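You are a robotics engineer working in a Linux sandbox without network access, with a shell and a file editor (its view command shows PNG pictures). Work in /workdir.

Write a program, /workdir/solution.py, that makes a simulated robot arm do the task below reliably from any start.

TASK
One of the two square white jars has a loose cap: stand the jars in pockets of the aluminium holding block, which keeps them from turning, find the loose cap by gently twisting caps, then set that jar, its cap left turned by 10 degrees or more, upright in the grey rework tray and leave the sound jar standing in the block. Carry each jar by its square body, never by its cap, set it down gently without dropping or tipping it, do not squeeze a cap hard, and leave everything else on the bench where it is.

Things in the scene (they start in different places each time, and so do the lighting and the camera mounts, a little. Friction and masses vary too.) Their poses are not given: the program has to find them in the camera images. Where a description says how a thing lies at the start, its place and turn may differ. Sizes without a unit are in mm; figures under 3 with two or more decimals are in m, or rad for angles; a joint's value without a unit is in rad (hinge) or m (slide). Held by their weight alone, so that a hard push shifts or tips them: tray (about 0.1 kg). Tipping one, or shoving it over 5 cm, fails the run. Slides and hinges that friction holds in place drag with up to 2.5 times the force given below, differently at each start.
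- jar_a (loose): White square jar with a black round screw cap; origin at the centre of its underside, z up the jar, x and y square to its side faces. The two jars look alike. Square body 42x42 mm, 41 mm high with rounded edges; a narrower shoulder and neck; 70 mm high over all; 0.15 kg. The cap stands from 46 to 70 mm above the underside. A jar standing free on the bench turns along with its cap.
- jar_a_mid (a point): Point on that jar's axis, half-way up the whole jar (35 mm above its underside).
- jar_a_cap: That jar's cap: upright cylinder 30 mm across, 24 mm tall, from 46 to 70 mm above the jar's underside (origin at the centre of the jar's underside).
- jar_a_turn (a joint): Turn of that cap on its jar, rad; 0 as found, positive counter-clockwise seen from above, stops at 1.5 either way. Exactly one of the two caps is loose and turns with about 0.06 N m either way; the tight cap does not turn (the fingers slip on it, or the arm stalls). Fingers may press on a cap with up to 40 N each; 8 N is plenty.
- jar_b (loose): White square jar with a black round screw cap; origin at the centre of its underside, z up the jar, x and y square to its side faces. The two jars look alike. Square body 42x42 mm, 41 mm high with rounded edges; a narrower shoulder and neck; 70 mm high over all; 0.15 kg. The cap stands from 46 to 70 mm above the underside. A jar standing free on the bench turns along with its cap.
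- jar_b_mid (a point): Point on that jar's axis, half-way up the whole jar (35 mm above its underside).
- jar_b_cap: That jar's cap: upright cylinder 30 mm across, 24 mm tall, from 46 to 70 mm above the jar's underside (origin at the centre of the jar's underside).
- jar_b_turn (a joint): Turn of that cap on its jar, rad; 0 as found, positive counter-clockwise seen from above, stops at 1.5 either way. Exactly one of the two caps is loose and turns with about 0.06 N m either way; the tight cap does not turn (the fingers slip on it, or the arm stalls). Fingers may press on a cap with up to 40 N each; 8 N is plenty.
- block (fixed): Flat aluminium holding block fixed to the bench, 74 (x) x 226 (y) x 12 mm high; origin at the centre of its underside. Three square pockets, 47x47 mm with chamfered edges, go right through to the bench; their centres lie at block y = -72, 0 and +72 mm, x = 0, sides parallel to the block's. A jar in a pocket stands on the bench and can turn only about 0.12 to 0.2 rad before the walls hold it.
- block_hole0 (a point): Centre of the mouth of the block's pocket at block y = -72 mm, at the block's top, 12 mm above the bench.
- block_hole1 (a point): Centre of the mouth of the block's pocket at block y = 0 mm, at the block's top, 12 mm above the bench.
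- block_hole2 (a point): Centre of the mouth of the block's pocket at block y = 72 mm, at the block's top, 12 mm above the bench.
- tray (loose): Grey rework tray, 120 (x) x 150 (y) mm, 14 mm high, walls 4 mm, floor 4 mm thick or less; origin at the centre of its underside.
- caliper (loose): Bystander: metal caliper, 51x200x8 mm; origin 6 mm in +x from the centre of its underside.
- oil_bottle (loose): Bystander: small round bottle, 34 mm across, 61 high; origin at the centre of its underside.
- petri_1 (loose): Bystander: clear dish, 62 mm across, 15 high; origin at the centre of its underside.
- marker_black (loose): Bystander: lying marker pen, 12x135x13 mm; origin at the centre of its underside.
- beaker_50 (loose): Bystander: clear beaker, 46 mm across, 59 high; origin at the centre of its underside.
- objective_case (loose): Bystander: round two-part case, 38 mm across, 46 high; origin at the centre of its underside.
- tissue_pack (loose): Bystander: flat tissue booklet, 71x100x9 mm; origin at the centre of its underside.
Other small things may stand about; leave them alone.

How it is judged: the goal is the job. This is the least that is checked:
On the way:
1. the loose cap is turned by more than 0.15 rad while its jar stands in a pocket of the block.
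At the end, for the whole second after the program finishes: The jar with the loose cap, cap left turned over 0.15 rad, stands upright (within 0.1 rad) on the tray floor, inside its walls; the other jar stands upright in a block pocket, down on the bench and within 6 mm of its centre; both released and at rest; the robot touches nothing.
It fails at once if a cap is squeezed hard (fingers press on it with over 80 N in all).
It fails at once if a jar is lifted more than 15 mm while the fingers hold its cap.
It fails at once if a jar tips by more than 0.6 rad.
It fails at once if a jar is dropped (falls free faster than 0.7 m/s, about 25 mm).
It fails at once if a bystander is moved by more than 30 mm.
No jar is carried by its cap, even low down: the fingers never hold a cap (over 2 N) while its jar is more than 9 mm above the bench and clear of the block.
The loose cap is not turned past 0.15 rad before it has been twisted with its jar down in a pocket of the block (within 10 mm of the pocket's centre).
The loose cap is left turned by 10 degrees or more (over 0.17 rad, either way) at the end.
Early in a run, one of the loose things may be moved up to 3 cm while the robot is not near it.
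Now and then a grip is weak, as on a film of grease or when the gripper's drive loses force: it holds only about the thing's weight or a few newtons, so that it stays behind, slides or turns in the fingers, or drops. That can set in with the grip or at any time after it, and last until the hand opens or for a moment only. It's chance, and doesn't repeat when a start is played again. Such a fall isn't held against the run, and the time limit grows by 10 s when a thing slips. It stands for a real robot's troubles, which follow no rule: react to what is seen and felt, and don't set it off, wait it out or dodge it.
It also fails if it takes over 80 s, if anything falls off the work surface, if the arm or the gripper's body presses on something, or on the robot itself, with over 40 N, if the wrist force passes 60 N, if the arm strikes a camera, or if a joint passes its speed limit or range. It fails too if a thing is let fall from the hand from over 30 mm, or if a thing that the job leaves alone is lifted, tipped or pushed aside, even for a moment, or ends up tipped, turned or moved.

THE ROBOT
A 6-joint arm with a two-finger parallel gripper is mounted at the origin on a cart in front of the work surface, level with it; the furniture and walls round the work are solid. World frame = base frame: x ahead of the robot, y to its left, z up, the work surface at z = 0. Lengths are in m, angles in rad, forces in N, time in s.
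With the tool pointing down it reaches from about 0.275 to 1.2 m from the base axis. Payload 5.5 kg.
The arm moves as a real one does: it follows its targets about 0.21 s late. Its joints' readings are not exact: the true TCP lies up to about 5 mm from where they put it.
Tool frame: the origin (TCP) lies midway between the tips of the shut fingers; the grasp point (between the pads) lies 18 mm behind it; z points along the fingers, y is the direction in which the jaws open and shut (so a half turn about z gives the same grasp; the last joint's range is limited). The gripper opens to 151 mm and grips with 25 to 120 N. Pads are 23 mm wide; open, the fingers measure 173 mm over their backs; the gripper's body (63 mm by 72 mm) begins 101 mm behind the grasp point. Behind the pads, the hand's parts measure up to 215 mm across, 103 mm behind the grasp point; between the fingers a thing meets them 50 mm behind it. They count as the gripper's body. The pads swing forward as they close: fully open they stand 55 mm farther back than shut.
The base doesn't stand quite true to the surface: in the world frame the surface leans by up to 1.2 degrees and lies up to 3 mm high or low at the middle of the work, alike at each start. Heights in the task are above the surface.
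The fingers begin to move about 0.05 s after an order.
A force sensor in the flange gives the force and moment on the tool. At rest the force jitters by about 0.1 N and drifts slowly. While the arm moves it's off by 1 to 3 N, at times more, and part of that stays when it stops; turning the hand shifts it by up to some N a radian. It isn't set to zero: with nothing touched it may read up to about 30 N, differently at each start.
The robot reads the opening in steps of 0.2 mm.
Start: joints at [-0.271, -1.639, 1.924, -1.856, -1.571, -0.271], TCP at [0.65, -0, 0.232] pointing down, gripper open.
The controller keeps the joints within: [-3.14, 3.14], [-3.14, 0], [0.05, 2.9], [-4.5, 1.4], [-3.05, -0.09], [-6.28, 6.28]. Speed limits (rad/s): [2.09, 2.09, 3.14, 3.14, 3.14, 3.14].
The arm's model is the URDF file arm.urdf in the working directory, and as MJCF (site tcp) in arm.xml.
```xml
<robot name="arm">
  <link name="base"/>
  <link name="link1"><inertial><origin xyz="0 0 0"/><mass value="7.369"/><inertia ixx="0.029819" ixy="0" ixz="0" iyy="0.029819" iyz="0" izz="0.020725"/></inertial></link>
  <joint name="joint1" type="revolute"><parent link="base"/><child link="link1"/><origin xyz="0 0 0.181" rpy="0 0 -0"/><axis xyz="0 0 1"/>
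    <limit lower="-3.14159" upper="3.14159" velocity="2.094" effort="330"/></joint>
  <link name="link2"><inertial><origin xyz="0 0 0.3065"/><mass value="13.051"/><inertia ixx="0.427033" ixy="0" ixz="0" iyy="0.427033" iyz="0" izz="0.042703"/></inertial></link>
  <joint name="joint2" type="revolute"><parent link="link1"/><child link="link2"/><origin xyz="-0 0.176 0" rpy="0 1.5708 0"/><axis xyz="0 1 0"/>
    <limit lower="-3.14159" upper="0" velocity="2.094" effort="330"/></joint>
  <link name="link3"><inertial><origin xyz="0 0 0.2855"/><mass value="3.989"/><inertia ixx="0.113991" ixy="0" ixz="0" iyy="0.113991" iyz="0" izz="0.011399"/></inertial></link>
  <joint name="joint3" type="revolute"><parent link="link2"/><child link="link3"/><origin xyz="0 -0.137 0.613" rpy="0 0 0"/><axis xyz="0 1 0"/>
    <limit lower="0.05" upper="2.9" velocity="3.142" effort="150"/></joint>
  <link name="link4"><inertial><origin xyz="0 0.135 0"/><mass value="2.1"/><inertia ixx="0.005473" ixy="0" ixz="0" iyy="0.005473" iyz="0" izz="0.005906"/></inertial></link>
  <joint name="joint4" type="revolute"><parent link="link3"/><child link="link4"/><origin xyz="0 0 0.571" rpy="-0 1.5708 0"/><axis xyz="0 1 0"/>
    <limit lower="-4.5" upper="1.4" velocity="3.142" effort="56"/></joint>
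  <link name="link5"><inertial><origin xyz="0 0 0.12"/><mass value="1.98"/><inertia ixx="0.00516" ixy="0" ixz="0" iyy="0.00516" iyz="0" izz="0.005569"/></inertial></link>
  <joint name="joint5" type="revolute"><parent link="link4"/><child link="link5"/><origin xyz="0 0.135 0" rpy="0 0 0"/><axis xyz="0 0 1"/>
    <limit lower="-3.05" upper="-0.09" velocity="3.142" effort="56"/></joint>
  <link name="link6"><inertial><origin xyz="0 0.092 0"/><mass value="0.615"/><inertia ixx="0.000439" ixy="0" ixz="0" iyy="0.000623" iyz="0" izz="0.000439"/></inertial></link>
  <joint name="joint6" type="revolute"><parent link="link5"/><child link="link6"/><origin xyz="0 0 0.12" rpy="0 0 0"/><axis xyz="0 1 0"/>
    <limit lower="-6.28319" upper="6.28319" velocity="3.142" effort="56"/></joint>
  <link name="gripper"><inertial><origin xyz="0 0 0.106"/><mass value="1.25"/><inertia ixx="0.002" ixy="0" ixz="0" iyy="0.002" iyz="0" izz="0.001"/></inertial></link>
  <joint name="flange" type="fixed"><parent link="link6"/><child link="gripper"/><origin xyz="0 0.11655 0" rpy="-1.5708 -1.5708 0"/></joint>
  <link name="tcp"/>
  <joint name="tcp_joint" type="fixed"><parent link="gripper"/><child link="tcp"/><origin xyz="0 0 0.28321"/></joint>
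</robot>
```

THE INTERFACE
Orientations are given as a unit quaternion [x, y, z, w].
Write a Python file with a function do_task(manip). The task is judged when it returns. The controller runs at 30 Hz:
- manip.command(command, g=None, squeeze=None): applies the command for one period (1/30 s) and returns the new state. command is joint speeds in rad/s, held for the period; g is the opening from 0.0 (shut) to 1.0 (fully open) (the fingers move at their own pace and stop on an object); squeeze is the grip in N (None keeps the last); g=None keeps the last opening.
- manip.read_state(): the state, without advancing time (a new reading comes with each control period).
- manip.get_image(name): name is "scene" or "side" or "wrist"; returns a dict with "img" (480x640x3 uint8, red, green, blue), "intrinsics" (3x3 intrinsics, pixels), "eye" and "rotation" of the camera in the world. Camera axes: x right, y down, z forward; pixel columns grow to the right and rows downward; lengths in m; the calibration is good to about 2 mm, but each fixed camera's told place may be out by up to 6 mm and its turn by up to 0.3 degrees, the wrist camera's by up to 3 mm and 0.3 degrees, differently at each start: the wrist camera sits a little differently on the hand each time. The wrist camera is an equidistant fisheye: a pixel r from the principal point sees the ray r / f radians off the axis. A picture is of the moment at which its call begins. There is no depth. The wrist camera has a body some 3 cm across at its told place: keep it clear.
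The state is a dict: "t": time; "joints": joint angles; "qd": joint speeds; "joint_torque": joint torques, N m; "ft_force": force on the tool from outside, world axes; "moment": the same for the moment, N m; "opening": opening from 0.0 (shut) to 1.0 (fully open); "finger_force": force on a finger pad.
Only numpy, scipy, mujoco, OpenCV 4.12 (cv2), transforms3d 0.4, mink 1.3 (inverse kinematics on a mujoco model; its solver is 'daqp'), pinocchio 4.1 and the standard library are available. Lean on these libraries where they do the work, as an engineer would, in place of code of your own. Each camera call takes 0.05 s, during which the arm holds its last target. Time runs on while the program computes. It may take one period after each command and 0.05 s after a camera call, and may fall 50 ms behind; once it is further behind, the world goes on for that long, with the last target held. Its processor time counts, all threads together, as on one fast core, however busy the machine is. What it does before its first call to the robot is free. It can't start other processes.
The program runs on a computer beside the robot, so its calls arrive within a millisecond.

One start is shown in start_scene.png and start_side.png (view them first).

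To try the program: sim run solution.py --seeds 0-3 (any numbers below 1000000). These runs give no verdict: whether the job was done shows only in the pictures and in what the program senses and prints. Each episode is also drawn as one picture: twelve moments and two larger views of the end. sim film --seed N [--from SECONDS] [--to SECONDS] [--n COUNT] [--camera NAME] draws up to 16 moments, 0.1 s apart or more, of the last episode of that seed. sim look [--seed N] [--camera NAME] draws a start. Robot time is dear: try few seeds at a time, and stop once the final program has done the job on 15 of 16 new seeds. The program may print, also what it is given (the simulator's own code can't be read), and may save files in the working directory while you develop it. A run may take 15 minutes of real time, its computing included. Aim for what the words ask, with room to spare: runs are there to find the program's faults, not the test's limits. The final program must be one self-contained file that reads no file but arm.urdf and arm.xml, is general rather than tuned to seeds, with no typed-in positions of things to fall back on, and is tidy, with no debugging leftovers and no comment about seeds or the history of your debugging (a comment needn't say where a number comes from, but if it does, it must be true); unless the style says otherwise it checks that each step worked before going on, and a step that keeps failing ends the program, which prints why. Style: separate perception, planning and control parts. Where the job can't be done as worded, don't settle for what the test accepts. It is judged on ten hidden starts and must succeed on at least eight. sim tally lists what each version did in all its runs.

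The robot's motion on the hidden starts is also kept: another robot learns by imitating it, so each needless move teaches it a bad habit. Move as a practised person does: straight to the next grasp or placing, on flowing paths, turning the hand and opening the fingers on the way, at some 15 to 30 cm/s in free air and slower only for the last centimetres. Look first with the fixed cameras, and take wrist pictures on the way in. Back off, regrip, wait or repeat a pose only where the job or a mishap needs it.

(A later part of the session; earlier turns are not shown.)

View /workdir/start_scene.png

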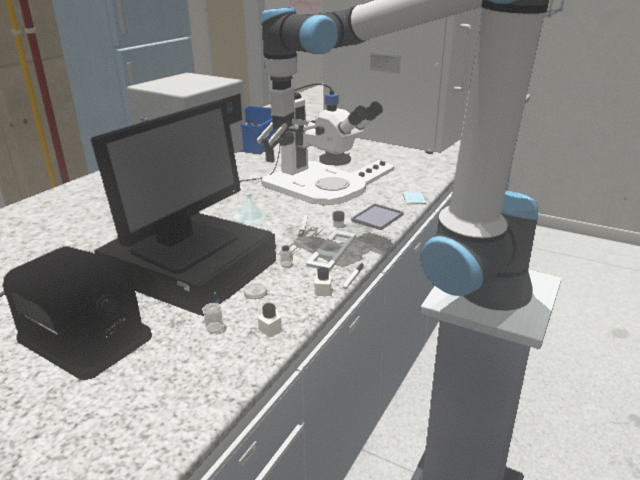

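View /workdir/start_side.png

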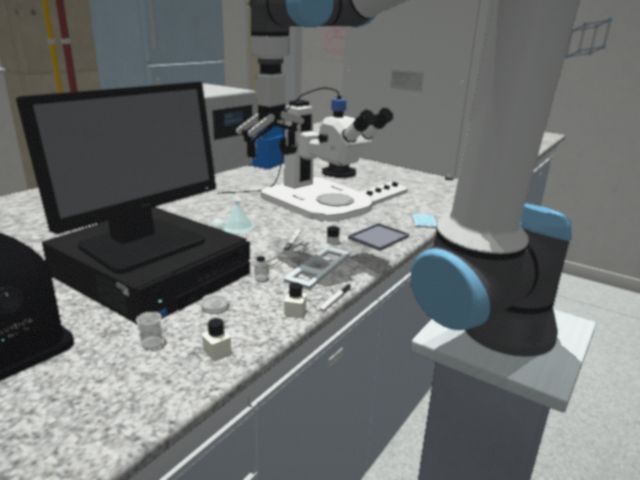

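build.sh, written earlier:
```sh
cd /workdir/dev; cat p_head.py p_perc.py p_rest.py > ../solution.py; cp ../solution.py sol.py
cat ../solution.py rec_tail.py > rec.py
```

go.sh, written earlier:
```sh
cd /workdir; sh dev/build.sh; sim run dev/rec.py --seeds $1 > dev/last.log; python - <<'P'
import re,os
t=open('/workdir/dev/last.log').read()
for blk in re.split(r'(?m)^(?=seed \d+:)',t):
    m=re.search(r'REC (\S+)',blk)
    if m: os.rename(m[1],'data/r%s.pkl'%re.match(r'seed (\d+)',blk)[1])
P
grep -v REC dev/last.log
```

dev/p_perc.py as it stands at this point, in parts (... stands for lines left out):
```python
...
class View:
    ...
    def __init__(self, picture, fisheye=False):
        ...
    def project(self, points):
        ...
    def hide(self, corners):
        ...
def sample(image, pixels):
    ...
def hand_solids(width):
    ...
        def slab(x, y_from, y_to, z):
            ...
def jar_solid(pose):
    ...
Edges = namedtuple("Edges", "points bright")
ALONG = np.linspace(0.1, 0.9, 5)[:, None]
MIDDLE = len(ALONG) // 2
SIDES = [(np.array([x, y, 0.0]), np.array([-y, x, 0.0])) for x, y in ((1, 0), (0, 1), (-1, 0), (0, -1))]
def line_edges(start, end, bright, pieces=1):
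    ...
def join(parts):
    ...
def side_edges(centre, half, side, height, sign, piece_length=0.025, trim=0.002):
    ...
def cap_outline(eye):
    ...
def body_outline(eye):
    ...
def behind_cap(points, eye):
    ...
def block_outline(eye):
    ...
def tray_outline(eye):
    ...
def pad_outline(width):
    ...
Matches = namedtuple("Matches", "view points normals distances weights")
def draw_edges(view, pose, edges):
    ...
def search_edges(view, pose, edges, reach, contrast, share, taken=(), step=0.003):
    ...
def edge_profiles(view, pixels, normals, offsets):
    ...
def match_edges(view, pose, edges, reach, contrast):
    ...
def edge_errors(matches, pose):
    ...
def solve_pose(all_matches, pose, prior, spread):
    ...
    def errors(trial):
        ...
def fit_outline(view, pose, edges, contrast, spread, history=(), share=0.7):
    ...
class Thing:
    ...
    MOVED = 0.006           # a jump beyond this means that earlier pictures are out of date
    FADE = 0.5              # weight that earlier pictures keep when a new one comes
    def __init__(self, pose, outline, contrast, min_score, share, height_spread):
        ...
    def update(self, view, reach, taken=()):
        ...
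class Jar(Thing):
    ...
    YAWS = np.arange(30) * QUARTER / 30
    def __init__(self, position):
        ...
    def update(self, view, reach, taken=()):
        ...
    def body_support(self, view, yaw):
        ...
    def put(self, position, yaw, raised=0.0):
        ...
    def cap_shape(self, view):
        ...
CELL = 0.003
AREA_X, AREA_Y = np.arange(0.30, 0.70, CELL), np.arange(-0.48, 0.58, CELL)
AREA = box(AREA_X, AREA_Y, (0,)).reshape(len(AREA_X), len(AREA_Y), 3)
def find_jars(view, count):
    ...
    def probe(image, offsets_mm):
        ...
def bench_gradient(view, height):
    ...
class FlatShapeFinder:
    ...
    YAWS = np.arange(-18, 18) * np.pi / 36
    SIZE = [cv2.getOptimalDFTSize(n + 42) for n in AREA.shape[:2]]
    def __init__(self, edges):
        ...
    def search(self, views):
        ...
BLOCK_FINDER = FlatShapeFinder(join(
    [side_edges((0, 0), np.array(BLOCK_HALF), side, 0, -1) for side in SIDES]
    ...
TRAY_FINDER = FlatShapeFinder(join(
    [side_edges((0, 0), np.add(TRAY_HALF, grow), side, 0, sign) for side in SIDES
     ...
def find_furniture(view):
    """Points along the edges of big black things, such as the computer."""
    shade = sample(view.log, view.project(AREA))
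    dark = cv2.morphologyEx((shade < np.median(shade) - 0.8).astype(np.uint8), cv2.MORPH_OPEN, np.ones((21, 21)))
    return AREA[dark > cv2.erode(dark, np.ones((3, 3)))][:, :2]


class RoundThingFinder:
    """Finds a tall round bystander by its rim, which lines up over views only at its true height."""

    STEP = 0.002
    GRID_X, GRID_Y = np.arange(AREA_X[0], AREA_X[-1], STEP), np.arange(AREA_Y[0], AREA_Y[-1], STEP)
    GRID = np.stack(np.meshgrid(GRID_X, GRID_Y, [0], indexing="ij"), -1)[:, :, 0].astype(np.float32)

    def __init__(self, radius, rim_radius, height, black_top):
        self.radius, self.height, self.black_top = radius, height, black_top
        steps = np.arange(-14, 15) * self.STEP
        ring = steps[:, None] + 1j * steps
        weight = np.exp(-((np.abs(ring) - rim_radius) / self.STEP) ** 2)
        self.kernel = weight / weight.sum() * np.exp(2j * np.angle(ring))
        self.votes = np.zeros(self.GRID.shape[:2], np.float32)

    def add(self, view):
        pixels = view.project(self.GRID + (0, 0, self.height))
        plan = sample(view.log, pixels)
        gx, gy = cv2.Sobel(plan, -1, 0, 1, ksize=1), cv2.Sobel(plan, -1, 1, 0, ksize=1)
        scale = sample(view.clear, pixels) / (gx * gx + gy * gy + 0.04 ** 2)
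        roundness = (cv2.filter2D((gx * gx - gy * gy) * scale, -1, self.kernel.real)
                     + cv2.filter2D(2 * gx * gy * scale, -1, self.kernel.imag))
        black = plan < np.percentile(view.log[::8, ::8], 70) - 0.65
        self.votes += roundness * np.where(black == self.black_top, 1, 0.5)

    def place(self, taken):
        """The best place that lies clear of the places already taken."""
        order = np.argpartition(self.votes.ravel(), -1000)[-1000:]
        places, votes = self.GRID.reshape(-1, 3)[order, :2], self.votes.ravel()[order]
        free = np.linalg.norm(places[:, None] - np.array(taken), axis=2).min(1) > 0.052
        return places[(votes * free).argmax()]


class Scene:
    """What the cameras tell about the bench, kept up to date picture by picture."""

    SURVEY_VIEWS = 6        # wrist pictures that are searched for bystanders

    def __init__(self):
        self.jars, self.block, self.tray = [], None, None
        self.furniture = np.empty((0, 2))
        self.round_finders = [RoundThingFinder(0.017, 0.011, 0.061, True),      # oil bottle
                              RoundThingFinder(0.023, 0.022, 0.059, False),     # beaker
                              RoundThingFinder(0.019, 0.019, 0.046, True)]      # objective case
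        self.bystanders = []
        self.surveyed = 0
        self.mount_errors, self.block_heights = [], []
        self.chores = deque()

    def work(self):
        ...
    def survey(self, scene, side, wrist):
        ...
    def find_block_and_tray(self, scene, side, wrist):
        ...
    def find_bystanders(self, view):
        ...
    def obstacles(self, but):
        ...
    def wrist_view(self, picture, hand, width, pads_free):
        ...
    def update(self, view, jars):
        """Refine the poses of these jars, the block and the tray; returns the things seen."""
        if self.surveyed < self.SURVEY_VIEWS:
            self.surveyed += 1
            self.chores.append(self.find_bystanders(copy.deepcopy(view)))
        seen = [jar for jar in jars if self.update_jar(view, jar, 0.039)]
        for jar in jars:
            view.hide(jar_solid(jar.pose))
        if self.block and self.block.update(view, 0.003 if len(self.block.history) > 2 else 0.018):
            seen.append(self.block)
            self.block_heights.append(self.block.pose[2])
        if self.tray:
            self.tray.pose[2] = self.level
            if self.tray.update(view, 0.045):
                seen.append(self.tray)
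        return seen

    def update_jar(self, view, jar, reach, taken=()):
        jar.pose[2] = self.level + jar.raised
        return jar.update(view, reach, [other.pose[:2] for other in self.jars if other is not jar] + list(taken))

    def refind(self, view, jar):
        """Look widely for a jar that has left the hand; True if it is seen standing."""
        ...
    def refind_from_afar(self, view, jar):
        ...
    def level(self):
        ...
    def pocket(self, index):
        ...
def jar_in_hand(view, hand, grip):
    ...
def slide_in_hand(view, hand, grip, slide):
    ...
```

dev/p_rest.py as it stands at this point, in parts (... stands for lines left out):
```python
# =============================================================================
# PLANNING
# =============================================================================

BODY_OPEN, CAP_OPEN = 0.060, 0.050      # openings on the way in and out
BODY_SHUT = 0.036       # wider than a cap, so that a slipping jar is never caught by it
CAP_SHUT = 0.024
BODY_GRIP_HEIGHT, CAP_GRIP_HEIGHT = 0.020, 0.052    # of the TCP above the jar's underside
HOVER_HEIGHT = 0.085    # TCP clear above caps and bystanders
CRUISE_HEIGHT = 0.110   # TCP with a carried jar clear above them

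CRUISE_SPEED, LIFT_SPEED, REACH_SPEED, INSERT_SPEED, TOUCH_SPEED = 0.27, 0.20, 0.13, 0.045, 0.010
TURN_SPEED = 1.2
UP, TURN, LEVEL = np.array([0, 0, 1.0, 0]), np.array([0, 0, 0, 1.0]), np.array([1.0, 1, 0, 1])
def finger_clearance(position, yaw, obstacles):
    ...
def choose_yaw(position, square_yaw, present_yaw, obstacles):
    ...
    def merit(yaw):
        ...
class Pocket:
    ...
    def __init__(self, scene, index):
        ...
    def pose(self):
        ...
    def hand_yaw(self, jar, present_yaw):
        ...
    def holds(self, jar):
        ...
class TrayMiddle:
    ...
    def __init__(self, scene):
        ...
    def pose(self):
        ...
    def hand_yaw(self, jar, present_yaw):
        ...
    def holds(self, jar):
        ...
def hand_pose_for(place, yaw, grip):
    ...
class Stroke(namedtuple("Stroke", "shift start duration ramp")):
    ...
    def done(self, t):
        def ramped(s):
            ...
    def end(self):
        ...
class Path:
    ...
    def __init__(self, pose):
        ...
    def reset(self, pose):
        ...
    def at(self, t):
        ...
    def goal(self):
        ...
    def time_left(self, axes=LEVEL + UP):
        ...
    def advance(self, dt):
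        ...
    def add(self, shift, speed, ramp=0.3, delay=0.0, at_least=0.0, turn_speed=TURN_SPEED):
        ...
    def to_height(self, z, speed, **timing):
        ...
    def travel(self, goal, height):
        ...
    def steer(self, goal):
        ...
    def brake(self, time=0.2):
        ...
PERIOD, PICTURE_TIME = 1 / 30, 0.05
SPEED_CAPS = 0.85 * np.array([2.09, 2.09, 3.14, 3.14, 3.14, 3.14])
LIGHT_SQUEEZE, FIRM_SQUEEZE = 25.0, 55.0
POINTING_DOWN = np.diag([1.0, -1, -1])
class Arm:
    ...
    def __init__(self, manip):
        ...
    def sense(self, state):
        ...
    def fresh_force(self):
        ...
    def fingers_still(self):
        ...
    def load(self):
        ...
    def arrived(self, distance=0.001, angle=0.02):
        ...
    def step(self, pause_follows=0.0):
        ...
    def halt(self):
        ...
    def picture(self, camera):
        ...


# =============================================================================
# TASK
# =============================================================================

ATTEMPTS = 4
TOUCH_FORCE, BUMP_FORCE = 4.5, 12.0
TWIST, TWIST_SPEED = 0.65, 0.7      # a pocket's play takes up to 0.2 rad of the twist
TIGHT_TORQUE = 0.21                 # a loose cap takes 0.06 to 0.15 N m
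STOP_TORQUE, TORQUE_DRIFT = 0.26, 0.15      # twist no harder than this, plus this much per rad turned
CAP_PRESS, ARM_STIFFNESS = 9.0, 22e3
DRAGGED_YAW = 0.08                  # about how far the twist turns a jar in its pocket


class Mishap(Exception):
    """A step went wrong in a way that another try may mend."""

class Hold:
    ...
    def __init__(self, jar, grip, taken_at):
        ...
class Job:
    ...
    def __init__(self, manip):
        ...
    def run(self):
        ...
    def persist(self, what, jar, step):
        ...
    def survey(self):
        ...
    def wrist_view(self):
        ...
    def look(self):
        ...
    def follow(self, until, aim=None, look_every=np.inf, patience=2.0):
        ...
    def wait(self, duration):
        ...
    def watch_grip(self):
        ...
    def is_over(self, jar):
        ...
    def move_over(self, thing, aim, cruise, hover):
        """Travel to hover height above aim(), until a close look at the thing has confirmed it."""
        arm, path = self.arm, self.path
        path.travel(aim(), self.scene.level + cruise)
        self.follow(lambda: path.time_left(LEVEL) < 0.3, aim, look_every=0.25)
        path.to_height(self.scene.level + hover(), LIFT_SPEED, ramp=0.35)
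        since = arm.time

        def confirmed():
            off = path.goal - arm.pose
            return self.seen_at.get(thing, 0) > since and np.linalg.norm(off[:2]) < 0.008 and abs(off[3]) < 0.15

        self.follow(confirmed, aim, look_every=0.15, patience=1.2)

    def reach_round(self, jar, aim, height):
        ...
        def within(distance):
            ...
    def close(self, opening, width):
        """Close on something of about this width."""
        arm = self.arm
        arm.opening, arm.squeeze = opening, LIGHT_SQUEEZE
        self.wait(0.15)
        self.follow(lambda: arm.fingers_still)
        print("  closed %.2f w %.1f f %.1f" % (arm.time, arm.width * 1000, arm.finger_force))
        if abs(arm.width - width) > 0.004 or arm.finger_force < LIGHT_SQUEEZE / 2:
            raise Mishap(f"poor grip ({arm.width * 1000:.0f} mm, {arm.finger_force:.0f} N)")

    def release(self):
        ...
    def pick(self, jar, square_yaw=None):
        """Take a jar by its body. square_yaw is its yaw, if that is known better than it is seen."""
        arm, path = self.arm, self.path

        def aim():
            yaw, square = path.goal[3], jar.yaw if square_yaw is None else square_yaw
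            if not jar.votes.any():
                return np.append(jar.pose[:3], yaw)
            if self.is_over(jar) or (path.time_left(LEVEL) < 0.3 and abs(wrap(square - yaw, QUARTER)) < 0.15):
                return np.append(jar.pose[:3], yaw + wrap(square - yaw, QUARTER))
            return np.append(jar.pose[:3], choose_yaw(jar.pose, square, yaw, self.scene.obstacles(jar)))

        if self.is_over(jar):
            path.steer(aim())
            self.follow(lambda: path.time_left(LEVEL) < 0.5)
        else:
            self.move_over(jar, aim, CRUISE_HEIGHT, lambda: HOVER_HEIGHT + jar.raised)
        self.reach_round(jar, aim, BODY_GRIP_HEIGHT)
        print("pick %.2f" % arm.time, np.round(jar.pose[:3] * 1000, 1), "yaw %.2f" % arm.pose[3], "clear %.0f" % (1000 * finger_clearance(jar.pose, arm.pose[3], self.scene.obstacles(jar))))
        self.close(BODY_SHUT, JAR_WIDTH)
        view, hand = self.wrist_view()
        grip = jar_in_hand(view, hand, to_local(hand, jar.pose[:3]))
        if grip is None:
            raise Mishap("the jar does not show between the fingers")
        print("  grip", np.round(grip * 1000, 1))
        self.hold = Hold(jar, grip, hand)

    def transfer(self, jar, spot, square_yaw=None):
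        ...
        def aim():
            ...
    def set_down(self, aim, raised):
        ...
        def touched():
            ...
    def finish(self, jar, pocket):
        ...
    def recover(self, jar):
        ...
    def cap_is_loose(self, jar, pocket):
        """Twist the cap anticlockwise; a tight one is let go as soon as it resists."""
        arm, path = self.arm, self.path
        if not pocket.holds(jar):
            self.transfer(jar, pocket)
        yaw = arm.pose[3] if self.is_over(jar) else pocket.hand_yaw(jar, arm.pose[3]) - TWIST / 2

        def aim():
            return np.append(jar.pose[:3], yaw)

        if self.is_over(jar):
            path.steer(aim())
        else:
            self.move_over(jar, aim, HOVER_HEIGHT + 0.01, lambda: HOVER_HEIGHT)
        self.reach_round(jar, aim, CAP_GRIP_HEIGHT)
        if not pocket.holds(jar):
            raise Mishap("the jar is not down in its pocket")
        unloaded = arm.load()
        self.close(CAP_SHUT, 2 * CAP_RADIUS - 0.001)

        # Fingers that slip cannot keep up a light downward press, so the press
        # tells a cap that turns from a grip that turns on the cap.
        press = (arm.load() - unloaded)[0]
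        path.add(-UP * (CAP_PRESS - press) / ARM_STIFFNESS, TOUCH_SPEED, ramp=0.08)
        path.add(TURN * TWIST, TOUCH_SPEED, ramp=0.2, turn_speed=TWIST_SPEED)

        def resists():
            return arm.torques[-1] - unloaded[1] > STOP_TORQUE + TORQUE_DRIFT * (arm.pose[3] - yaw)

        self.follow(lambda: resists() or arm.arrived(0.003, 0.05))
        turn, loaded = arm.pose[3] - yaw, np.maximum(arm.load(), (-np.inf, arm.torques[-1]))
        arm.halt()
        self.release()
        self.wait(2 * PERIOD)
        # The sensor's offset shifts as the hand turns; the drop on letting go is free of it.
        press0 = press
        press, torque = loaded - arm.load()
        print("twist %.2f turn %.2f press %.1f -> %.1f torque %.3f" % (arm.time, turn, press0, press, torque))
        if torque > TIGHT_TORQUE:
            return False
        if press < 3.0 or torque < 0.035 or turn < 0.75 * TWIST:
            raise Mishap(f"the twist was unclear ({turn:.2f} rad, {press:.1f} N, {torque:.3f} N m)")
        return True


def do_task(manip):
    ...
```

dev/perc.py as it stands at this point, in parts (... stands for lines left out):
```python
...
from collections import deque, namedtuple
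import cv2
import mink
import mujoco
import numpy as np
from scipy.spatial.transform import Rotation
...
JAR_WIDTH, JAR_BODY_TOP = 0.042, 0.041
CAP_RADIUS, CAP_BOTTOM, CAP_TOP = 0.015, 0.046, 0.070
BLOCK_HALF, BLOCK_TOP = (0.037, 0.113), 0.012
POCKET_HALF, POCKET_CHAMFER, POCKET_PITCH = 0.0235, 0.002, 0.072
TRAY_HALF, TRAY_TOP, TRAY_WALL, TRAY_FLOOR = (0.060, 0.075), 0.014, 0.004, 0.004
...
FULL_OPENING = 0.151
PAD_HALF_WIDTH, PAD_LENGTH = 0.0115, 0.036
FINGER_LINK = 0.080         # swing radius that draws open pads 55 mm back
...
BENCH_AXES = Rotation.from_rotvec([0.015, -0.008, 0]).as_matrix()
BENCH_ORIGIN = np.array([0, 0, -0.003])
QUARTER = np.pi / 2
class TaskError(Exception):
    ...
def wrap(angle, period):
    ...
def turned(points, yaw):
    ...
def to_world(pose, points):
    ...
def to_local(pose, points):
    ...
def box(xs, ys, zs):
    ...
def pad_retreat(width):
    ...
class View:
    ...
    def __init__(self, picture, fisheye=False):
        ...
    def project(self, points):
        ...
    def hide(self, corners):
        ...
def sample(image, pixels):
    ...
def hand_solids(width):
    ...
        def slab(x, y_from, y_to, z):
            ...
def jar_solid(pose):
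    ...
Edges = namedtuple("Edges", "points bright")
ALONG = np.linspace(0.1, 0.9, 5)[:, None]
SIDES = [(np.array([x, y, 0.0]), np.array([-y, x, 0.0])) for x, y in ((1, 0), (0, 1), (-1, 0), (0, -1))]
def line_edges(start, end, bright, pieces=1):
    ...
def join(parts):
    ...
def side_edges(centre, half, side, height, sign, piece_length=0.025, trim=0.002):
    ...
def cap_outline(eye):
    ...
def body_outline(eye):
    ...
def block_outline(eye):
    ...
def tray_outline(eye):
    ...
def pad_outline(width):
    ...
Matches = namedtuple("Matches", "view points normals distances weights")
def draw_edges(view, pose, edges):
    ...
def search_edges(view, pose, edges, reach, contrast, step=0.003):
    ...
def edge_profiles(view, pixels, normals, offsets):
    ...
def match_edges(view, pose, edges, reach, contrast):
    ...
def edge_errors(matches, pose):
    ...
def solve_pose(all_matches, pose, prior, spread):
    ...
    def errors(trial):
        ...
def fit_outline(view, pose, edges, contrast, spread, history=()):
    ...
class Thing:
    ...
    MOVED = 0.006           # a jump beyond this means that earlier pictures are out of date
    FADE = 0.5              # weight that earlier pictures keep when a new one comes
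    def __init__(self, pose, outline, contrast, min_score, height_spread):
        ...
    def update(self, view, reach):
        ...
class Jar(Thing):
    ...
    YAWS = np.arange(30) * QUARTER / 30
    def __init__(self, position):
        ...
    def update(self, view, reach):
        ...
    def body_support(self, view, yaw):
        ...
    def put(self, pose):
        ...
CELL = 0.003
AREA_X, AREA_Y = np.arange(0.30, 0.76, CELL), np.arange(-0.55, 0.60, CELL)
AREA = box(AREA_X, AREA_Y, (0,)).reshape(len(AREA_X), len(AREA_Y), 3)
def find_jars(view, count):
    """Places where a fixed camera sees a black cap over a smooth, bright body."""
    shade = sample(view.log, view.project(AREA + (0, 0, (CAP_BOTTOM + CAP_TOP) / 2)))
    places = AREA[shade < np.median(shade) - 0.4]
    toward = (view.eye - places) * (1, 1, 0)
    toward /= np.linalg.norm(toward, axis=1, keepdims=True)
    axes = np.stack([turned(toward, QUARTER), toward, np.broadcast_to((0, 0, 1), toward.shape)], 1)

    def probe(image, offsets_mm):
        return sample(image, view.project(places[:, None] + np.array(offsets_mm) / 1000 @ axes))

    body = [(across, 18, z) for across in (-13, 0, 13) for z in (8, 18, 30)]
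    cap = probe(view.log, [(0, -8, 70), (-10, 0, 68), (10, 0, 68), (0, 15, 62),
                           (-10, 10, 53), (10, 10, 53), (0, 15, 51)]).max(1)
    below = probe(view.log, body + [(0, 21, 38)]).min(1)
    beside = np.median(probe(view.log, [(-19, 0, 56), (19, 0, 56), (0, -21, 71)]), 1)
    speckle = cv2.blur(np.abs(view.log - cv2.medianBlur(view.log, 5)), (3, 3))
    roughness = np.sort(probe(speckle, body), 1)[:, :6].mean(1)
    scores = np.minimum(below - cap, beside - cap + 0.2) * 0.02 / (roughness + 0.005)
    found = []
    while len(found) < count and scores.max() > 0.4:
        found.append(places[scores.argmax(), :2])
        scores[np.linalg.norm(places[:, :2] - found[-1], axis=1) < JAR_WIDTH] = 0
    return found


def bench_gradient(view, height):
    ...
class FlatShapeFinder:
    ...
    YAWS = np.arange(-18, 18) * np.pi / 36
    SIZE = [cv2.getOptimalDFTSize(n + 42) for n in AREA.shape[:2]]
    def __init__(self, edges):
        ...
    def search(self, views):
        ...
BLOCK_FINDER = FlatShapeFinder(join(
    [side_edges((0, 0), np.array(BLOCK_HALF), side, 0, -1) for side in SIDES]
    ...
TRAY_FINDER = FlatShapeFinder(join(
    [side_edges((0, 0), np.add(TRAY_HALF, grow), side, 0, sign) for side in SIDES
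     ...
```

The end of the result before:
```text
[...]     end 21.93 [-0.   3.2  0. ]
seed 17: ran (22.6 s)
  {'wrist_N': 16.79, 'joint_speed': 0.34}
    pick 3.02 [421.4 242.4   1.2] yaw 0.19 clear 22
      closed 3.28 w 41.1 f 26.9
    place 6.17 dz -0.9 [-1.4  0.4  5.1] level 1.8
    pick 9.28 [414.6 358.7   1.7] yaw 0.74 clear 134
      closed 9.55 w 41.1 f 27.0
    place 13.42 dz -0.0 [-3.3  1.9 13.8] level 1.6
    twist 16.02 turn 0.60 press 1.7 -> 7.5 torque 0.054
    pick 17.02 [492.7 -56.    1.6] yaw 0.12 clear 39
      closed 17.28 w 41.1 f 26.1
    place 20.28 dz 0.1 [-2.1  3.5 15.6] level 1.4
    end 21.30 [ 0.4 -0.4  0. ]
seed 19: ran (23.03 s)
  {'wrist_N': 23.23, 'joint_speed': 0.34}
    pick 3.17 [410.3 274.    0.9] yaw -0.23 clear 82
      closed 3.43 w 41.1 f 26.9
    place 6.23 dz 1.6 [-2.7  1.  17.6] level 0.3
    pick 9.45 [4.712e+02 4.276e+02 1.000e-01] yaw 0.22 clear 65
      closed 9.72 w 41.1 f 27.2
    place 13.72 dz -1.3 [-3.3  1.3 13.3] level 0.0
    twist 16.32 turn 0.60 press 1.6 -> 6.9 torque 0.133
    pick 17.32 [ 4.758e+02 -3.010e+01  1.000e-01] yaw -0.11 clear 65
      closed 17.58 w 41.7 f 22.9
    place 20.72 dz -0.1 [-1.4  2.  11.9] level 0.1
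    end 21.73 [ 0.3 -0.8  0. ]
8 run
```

```bash
cd /workdir/dev; python - <<'E'
def sub(t,a,b):
    assert a in t, a
    return t.replace(a,b)
p=open('p_perc.py').read()
p=sub(p,'''            self.block_heights.append(self.block.pose[2])
''','''            self.block_heights.append(self.block.pose[2])
            if len(self.block_heights) <= 4:
                self.count_pockets(view)
''')
p=sub(p,'''    def update_jar(''','''    def count_pockets(self, view):
        """The pockets look alike, so make sure that the outline does not sit one pocket off."""
        def support(index):
            pose = self.pocket(index)
            score = search_edges(view, pose, block_outline(to_local(pose, view.eye)), 0.003, 0.24, 0.6)[1]
            print("     pocket", index, round(float(score), 2))
            return score - 0.1 * abs(index)

        best = max((0, -1, 1), key=support)
        if best:
            self.block.pose, self.block.history = self.pocket(best), []

    def update_jar(''')
open('p_perc.py','w').write(p)
r=open('p_rest.py').read()
r=sub(r,'''        """Close on something of about this width."""
        arm = self.arm
        arm.opening, arm.squeeze = opening, LIGHT_SQUEEZE
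        self.wait(0.15)
        self.follow(lambda: arm.fingers_still)
''','''        """Close on something of about this width, slowly for the last millimetres."""
        arm = self.arm
        arm.opening, arm.squeeze = width + 0.005, LIGHT_SQUEEZE
        self.follow(lambda: arm.width < width + 0.013 or arm.finger_force > 2)
        while arm.opening > opening:
            arm.opening = max(arm.opening - CLOSING_SPEED * PERIOD, opening)
            arm.step()
        self.follow(lambda: arm.fingers_still)
''')
r=sub(r,"TOUCH_FORCE, BUMP_FORCE = 4.5, 12.0\n","TOUCH_FORCE, BUMP_FORCE = 4.5, 12.0\nCLOSING_SPEED = 0.05\n")
r=sub(r,"= 9.0, 22e3","= 10.0, 20e3")
r=sub(r,'''            self.move_over(jar, aim, HOVER_HEIGHT + 0.01, lambda: HOVER_HEIGHT)
''','''            self.move_over(jar, aim, HOVER_HEIGHT + 0.01, lambda: HOVER_HEIGHT)
''').replace('''        yaw = arm.pose[3] if self.is_over(jar) else pocket''','''        arm.opening = CAP_OPEN
        yaw = arm.pose[3] if self.is_over(jar) else pocket''')
r=sub(r,'''        arm, path = self.arm, self.path

        def aim():
            yaw, square''','''        arm, path = self.arm, self.path
        arm.opening = BODY_OPEN

        def aim():
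            yaw, square''')
r=sub(r,"BODY_OPEN, CAP_OPEN = 0.060, 0.050 ","BODY_OPEN, CAP_OPEN = 0.060, 0.054 ")
open('p_rest.py','w').write(r)
E
sh build.sh; python - <<'E'
import sol,inspect,pickle,numpy as np
src=inspect.getsource(sol.find_jars).replace("found.append(places[scores.argmax(), :2])","found.append(places[scores.argmax(), :2]); S.append(scores.max())").replace("> 0.4:","> 0.1:")
S=[]; ns=dict(vars(sol),S=S); exec(src,ns); R=[]
for s in range(24):
    S.clear(); ns['find_jars'](sol.View(pickle.load(open('../data/s%02d.pkl'%s,'rb'))['scene']),3); R.append(list(S))
R=np.array(R); print(np.round(R.T,2), np.round(np.sort(R[:,1]/R[:,2])[:5],2))
E
sh go.sh 20-23 | grep -v -e '  grip' -e printed -e drawn | sed 's/ peaks.*limit)://' | awk '/pocket/{printf "%s ",$3; next}1'; python plot.py 21
```

View /workdir/pics/plot.png

```text
[[1.06 1.22 2.82 1.08 0.77 0.89 1.41 0.87 0.92 1.17 1.29 1.94 1.22 1.38
  0.98 1.23 1.22 1.58 1.06 1.4  1.58 1.09 1.26 1.15]
 [0.75 1.04 1.44 0.87 0.75 0.87 1.34 0.78 0.76 0.96 1.25 1.82 0.69 1.34
  0.87 1.04 1.08 1.26 1.02 1.05 1.54 0.95 0.86 1.06]
 [0.32 0.37 0.56 0.34 0.42 0.54 0.51 0.22 0.26 0.59 0.36 0.57 0.22 0.39
  0.42 0.6  0.33 0.34 0.27 0.46 0.49 0.44 0.29 0.51]] [1.61 1.64 1.72 1.78 2.06]
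seed 20: ran (26.13 s)
  {'wrist_N': 14.4, 'joint_speed': 0.43}
0.48 0.5 0.32 0.53 0.29 0.53 0.7 0.5 0.26 0.89 0.66 0.4     pick 2.77 [488.  217.7   0.5] yaw 0.36 clear 53
      closed 3.10 w 41.1 f 25.0
    place 5.85 dz 0.4 [-1.7  0.6 11.2] level 0.4
    pick 9.00 [4.256e+02 3.742e+02 4.000e-01] yaw -0.47 clear 110
      closed 9.33 w 41.1 f 24.8
    place 13.30 dz -1.3 [-2.3  2.4 13.2] level 0.5
      closed 14.57 w 28.3 f 24.7
    twist 15.27 turn 0.17 press 3.4 -> 10.7 torque 0.382
      closed 17.87 w 28.3 f 24.6
    twist 19.27 turn 0.60 press 5.9 -> 7.7 torque 0.111
    pick 20.03 [448.8  71.8   0.6] yaw 0.14 clear 64
      closed 20.37 w 41.1 f 24.2
    place 23.82 dz -0.6 [-2.1  2.8 11.4] level 0.8
    end 24.83 [ 0.5 -0.2  0. ]
seed 21: ran (23.63 s)
  {'wrist_N': 13.35, 'joint_speed': 0.34}
0.58 0.38 0.57 0.6 0.19 0.45 0.41 0.22 0.13 0.71 0.47 0.4     pick 3.40 [5.131e+02 3.480e+02 1.000e-01] yaw 0.37 clear 39
      closed 3.73 w 41.1 f 25.1
    place 7.18 dz -0.5 [-1.2  0.8 13.2] level 0.2
    pick 10.30 [4.355e+02 3.093e+02 4.000e-01] yaw 0.41 clear 122
      closed 10.63 w 41.1 f 25.0
    place 14.40 dz -0.1 [-4.1  3.6 13.6] level 0.5
      closed 15.67 w 28.3 f 24.7
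    twist 17.07 turn 0.60 press 3.5 -> 9.5 torque 0.115
    pick 18.07 [ 413.2 -100.4    0.5] yaw -0.33 clear 64
      closed 18.40 w 41.1 f 24.5
    place 21.32 dz -0.3 [-2.4  2.8 14. ] level 0.3
    end 22.33 [0.2 2.6 0. ]
seed 22: ran (25.52 s)
  {'wrist_N': 15.78, 'joint_speed': 0.38}
0.41 0.4 0.36 0.56 0.11 0.51 0.77 0.47 0.49 0.8 0.49 0.61     pick 3.30 [389.7 301.2  -0.5] yaw -0.43 clear 25
      closed 3.63 w 41.1 f 24.9
       slide 4.07 6.4 w 41.5 f 11.3
    4.1 s, standing a jar in the block: the grip is too weak
       refind [390. 301.  -0.  -1.] h 2.5 misfit 0.14 support 1.34
    pick 5.35 [389.4 301.   -0.4] yaw -0.42 clear 25
      closed 5.68 w 41.1 f 24.9
    place 8.92 dz -1.0 [-2.9  1.4 14.8] level -0.3
    pick 12.20 [450.4 387.5  -0.5] yaw 0.51 clear 89
      closed 12.53 w 41.1 f 25.1
    place 16.52 dz -0.0 [-0.4  2.   5.1] level -0.7
      closed 17.78 w 28.3 f 24.7
    twist 19.15 turn 0.60 press 2.7 -> 5.4 torque 0.083
    pick 20.15 [440.8 -94.9  -0.7] yaw 0.13 clear 50
      closed 20.48 w 41.3 f 23.9
    place 23.20 dz -0.1 [-2.   2.9 13.1] level -0.7
    end 24.22 [ 0.3 -3.9  0. ]
seed 23: ran (22.45 s)
  {'wrist_N': 15.79, 'joint_speed': 0.34}
0.83 0.69 0.5 0.88 0.52 0.61 0.77 0.48 0.48 0.76 0.48 0.51     pick 2.82 [472.6 214.7   2.3] yaw -0.29 clear 71
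      closed 3.15 w 41.1 f 24.9
    place 5.93 dz -0.2 [-4.1  1.9 14.4] level 2.3
    pick 9.08 [409.7 349.    2.2] yaw -0.24 clear 124
      closed 9.42 w 41.1 f 24.9
    place 13.28 dz -0.3 [-1.5  1.  14.2] level 2.0
      closed 14.55 w 28.3 f 24.7
    twist 15.92 turn 0.60 press 3.2 -> 10.0 torque 0.105
    pick 16.92 [516.3 -65.7   1.9] yaw -0.11 clear 64
      closed 17.25 w 41.1 f 24.5
    place 20.13 dz 0.1 [-3.2  3.7 13.9] level 1.8
    end 21.15 [ 0.1 -0.3  0. ]
4 run
```

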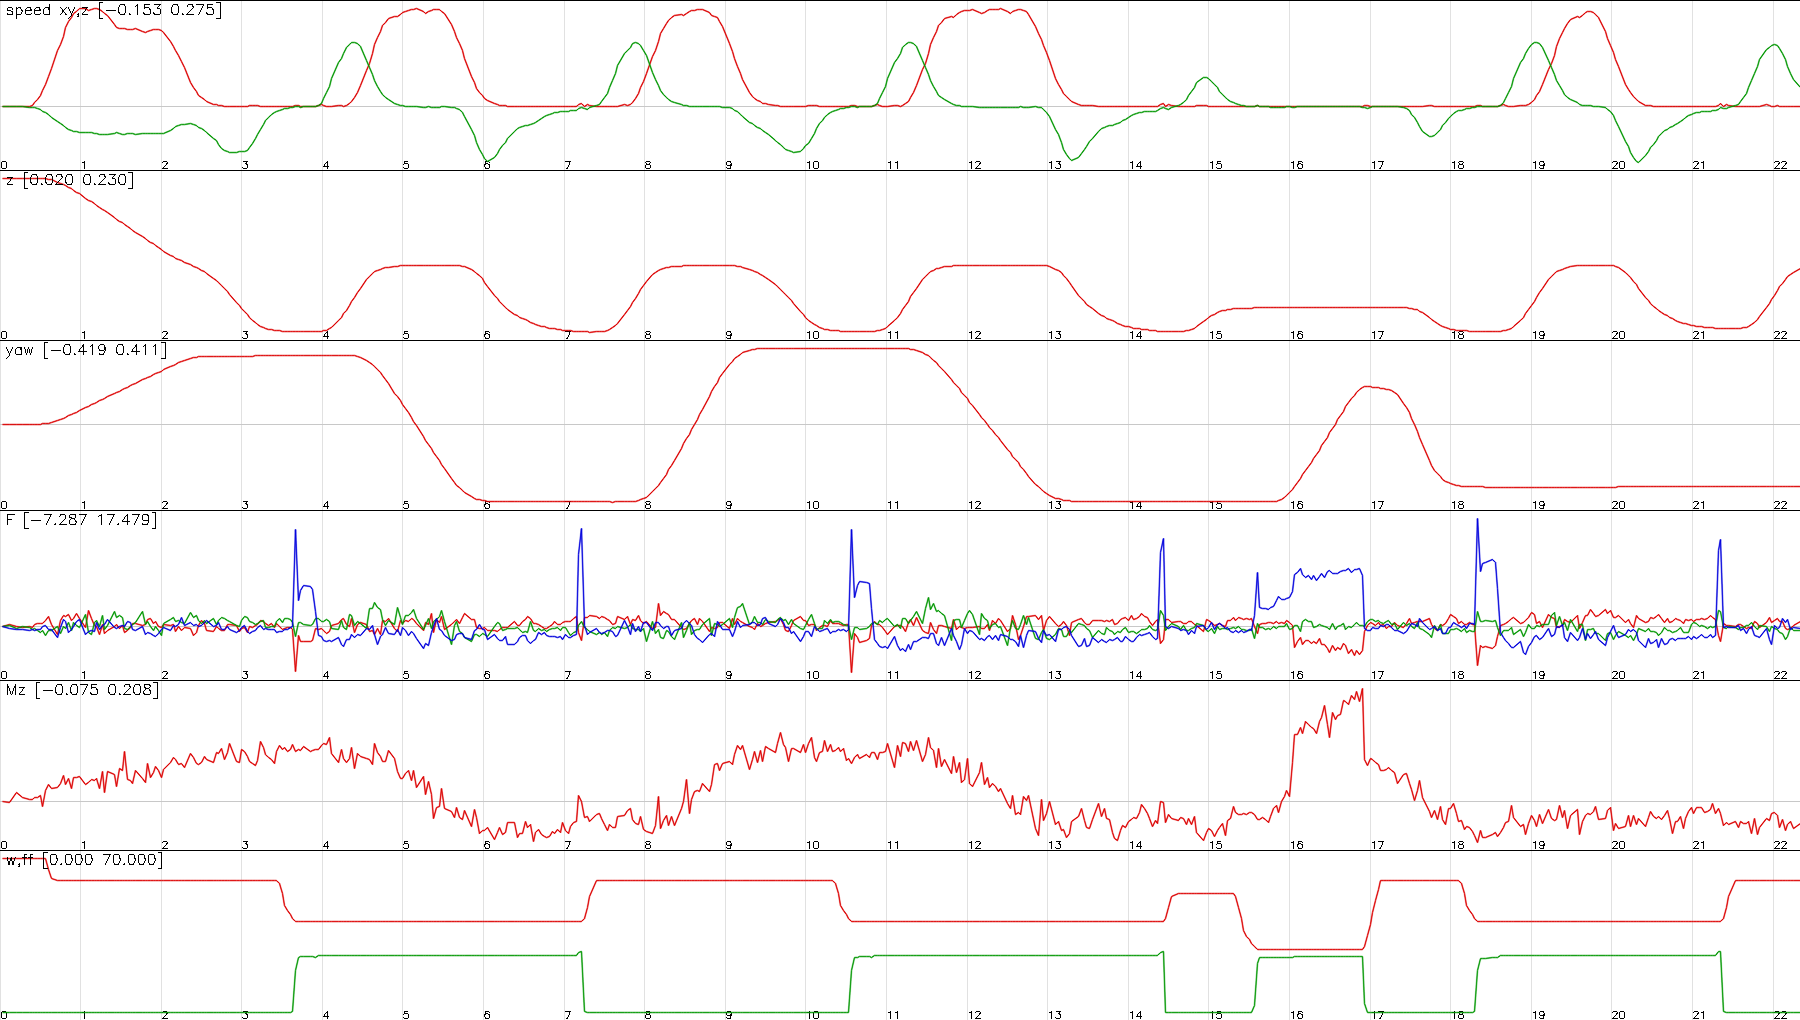

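```bash
cd /workdir/dev; python - <<'E'
def sub(t,a,b):
    assert a in t, a
    return t.replace(a,b)
p=open('p_perc.py').read()
a=p.index("    def count_pockets"); b=p.index("    def update_jar")
p=p[:a]+'''    def count_pockets(self, view):
        """The pockets look alike: gather evidence that the outline does not sit one pocket off."""
        poses = [self.pocket(index) for index in (-1, 0, 1)]
        self.pocket_scores.append([search_edges(view, pose, block_outline(to_local(pose, view.eye)),
                                                0.003, 0.24, 0.6)[1] for pose in poses])
        if len(self.pocket_scores) == self.SURVEY_VIEWS:
            print("     pocket", np.round(np.mean(self.pocket_scores, 0), 2), "level", round(self.level, 4))
            best = np.argmax(np.mean(self.pocket_scores, 0) + (0, 0.05, 0))
            if best != 1:
                self.block.pose, self.block.history = poses[best], []

'''+p[b:]
p=sub(p,"if len(self.block_heights) <= 4:","if len(self.pocket_scores) < self.SURVEY_VIEWS:")
p=sub(p,"self.mount_errors, self.block_heights = [], []","self.mount_errors, self.block_heights, self.pocket_scores = [], [], []")
p=sub(p,"# wrist pictures that are searched for bystanders","# wrist pictures that go into placing the bystanders and the block")
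open('p_perc.py','w').write(p)
E
cat > fault_tail.py <<'E'

# ---- development: faults made by the wrapper
_cmd=_Rec.command; _init=Job.__init__; _F={'n':0}
def _ini(self,m): _init(self,m); _F['job']=self
Job.__init__=_ini
def _fc(s,v,g=None,squeeze=None):
    j=_F['job']; a=j.arm; k=j.__dict__.setdefault('carry',[])
    if j.hold and j.hold not in k: k.append(j.hold)
    if MODE.startswith('drop') and j.hold and len(k)==int(MODE[4]) and np.linalg.norm((a.pose-j.hold.taken_at)[:2])>float(MODE[6:]) and _F['n']<6:
        _F['n']+=1; g=0.29
    if MODE=='cap':
        if a.width<.029 and a.path.time_left(TURN)>.5 and _F['n']==0: _F['n']=1
        if _F['n']==1:
            if g>.3: _F['n']=2
            else: g=.0288/.151
    return _cmd(s,v,g=g,squeeze=squeeze)
_Rec.command=_fc
if MODE=='rim':
    _hp=hand_pose_for
    def hand_pose_for(place,yaw,grip): return _hp(place,yaw,grip)+(np.array([.0035,0,0,0]) if len(_F['job'].carry)==1 else np.array([0,.009,0,0]) if len(_F['job'].carry)==2 else 0)
E
cat > fault.sh <<'E'
cd /workdir; sh dev/build.sh; (cat dev/rec.py; echo "MODE='$1'"; cat dev/fault_tail.py) > dev/fault.py; sim run dev/fault.py --seeds $2 > dev/last.log; python - <<'P'
import re,os
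t=open('/workdir/dev/last.log').read()
for blk in re.split(r'(?m)^(?=seed \d+:)',t):
    m=re.search(r'REC (\S+)',blk)
    if m: os.rename(m[1],'data/f%s.pkl'%re.match(r'seed (\d+)',blk)[1])
P
grep -v -e REC -e '  grip' -e printed -e closed dev/last.log | sed 's/ peaks.*limit)://'
E
sh fault.sh drop2_0.1 1,4; sh fault.sh cap 3,13; sh fault.sh rim 7
```

```text
seed 1: ran (26.67 s)
  {'wrist_N': 16.96, 'joint_speed': 0.34}
         pocket [0.49 0.67 0.47] level 0.0001
    pick 2.82 [4.623e+02 2.001e+02 1.000e-01] yaw -0.22 clear 99
    place 5.90 dz -0.1 [-2.3  1.4  9.7] level 0.1
    pick 9.15 [465.8 420.1   0. ] yaw 0.08 clear 55
    11.1 s, standing a jar in the block: the jar slipped out of the fingers
       refind [455. 270.  -0. -61.] h 2.9 misfit 0.13 support 1.44
    pick 13.72 [ 4.548e+02  2.702e+02 -1.000e-01] yaw 0.11 clear 92
    place 17.60 dz -0.6 [-3.9  2.7 16.4] level -0.2
    twist 20.27 turn 0.60 press 3.0 -> 6.3 torque 0.108
    pick 21.27 [ 4.858e+02 -5.300e+01 -1.000e-01] yaw 0.16 clear 65
    place 24.35 dz -0.1 [-3.8  3.7 16.1] level -0.1
    end 25.37 [-0.   3.2  0. ]
seed 4: ran (27.67 s)
  {'wrist_N': 19.14, 'joint_speed': 0.34}
         pocket [0.51 0.74 0.51] level -0.0015
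    pick 3.20 [452.4 296.6  -1.6] yaw -0.05 clear 17
    place 6.67 dz -0.5 [-2.8  1.6 12.6] level -1.8
    pick 9.92 [447.5 393.5  -1.7] yaw -0.00 clear 51
    11.9 s, standing a jar in the block: the jar slipped out of the fingers
       refind [458. 240.  -2. -81.] h 3.1 misfit 0.12 support 1.84
    pick 14.47 [458.1 240.3  -1.8] yaw 0.03 clear 92
    place 18.25 dz -0.6 [-3.1  1.2 14.4] level -1.7
    twist 20.92 turn 0.60 press 4.0 -> 4.7 torque 0.065
    pick 21.92 [484.8 -71.6  -1.7] yaw -0.06 clear 65
    place 25.35 dz -0.2 [-3.2  4.5 17.2] level -1.6
    end 26.37 [0.4 0.1 0. ]
seed 1 drawn, picture: /workdir/pics/film_59_1.png
seed 4 drawn, picture: /workdir/pics/film_59_4.png
2 run
seed 3: ran (26.57 s)
  {'wrist_N': 17.58, 'joint_speed': 0.43}
         pocket [0.4  0.56 0.31] level 0.0003
    pick 3.20 [3.992e+02 2.962e+02 3.000e-01] yaw 0.86 clear 38
    place 6.57 dz -0.4 [-3.6  1.2 16.3] level 0.3
    pick 9.50 [4.504e+02 3.495e+02 3.000e-01] yaw -0.17 clear 48
    place 13.53 dz -0.8 [-2.1  2.5 10.8] level 0.3
    twist 15.57 turn 0.19 press 2.8 -> 9.8 torque 0.333
    twist 19.57 turn 0.60 press 6.2 -> 9.0 torque 0.095
    pick 20.33 [480.9 106.4   0.5] yaw 0.19 clear 64
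    place 24.25 dz -0.1 [-1.7  3.  13.8] level 0.6
    end 25.27 [ 0.2  0.2 -0. ]
seed 13: ran (23.07 s)
  {'wrist_N': 19.47, 'joint_speed': 0.34}
         pocket [0.47 0.69 0.42] level 0.0011
    pick 2.95 [444.5 215.4   1.1] yaw 0.33 clear 82
    place 6.10 dz -0.6 [-7.5  1.5 16.8] level 1.3
    pick 9.45 [412.5 418.8   1.3] yaw 0.06 clear 105
    place 13.80 dz -0.4 [-3.9  2.9 14. ] level 1.3
    twist 16.47 turn 0.60 press 5.6 -> 3.7 torque 0.074
    pick 17.47 [482.9 -53.4   1.3] yaw -0.17 clear 54
    place 20.75 dz 0.1 [-3.1  3.2 18.2] level 1.1
    end 21.77 [ 0.5 -0.1  0. ]
seed 3 drawn, picture: /workdir/pics/film_61_3.png
seed 13 drawn, picture: /workdir/pics/film_61_13.png
2 run
seed 7: stopped at 33.08 s: the program stopped with an error, or used up its computing time (33.08 s)
  {'wrist_N': 43.29, 'joint_speed': 0.34}
    Traceback (most recent call last):
      File "/workdir/dev/fault.py", line 1273, in do_task
    OSError: [Errno 27] File too large
         pocket [0.5  0.72 0.45] level 0.0006
    pick 3.05 [422.2 212.7   0.6] yaw -0.26 clear 78
    place 5.70 dz 10.6 [-6.8  1.9 30.7] level 0.7
       slide 5.78 -3.2 w 41.1 f 29.7
    place 6.58 dz 9.3 [-2.   0.2  6.9] level 0.6
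       slide 6.67 -5.5 w 41.1 f 30.2
    place 7.97 dz -0.2 [-1.   0.4  6.9] level 0.6
    pick 11.18 [400.6 372.5   0.5] yaw 0.01 clear 119
    place 14.92 dz 10.8 [-4.7  2.3 42. ] level 0.5
    place 15.77 dz 10.7 [-2.6  2.4 20.6] level 0.5
    place 16.58 dz 11.4 [-0.6  0.3  4.6] level 0.5
    17.1 s, standing a jar in the block: the jar will not go down
    place 20.80 dz -0.3 [-2.5 -0.5 11.8] level 0.4
       refind [401. 373.   0.  17.] h 2.4 misfit 0.27 support 0.86
    pick 21.15 [4.010e+02 3.731e+02 4.000e-01] yaw 0.01 clear 119
    place 25.38 dz -0.5 [-2.6  3.2 13.6] level 0.4
    twist 28.02 turn 0.60 press 3.5 -> 8.8 torque 0.134
    pick 29.02 [ 4.686e+02 -7.720e+01  3.000e-01] yaw -0.06 clear 65
    place 32.07 dz -0.1 [-3.5  3.3 16. ] level 0.3
    end 33.08 [ 0.2 -0.3  0. ]
seed 7 drawn, picture: /workdir/pics/film_62_7.png
1 run
```

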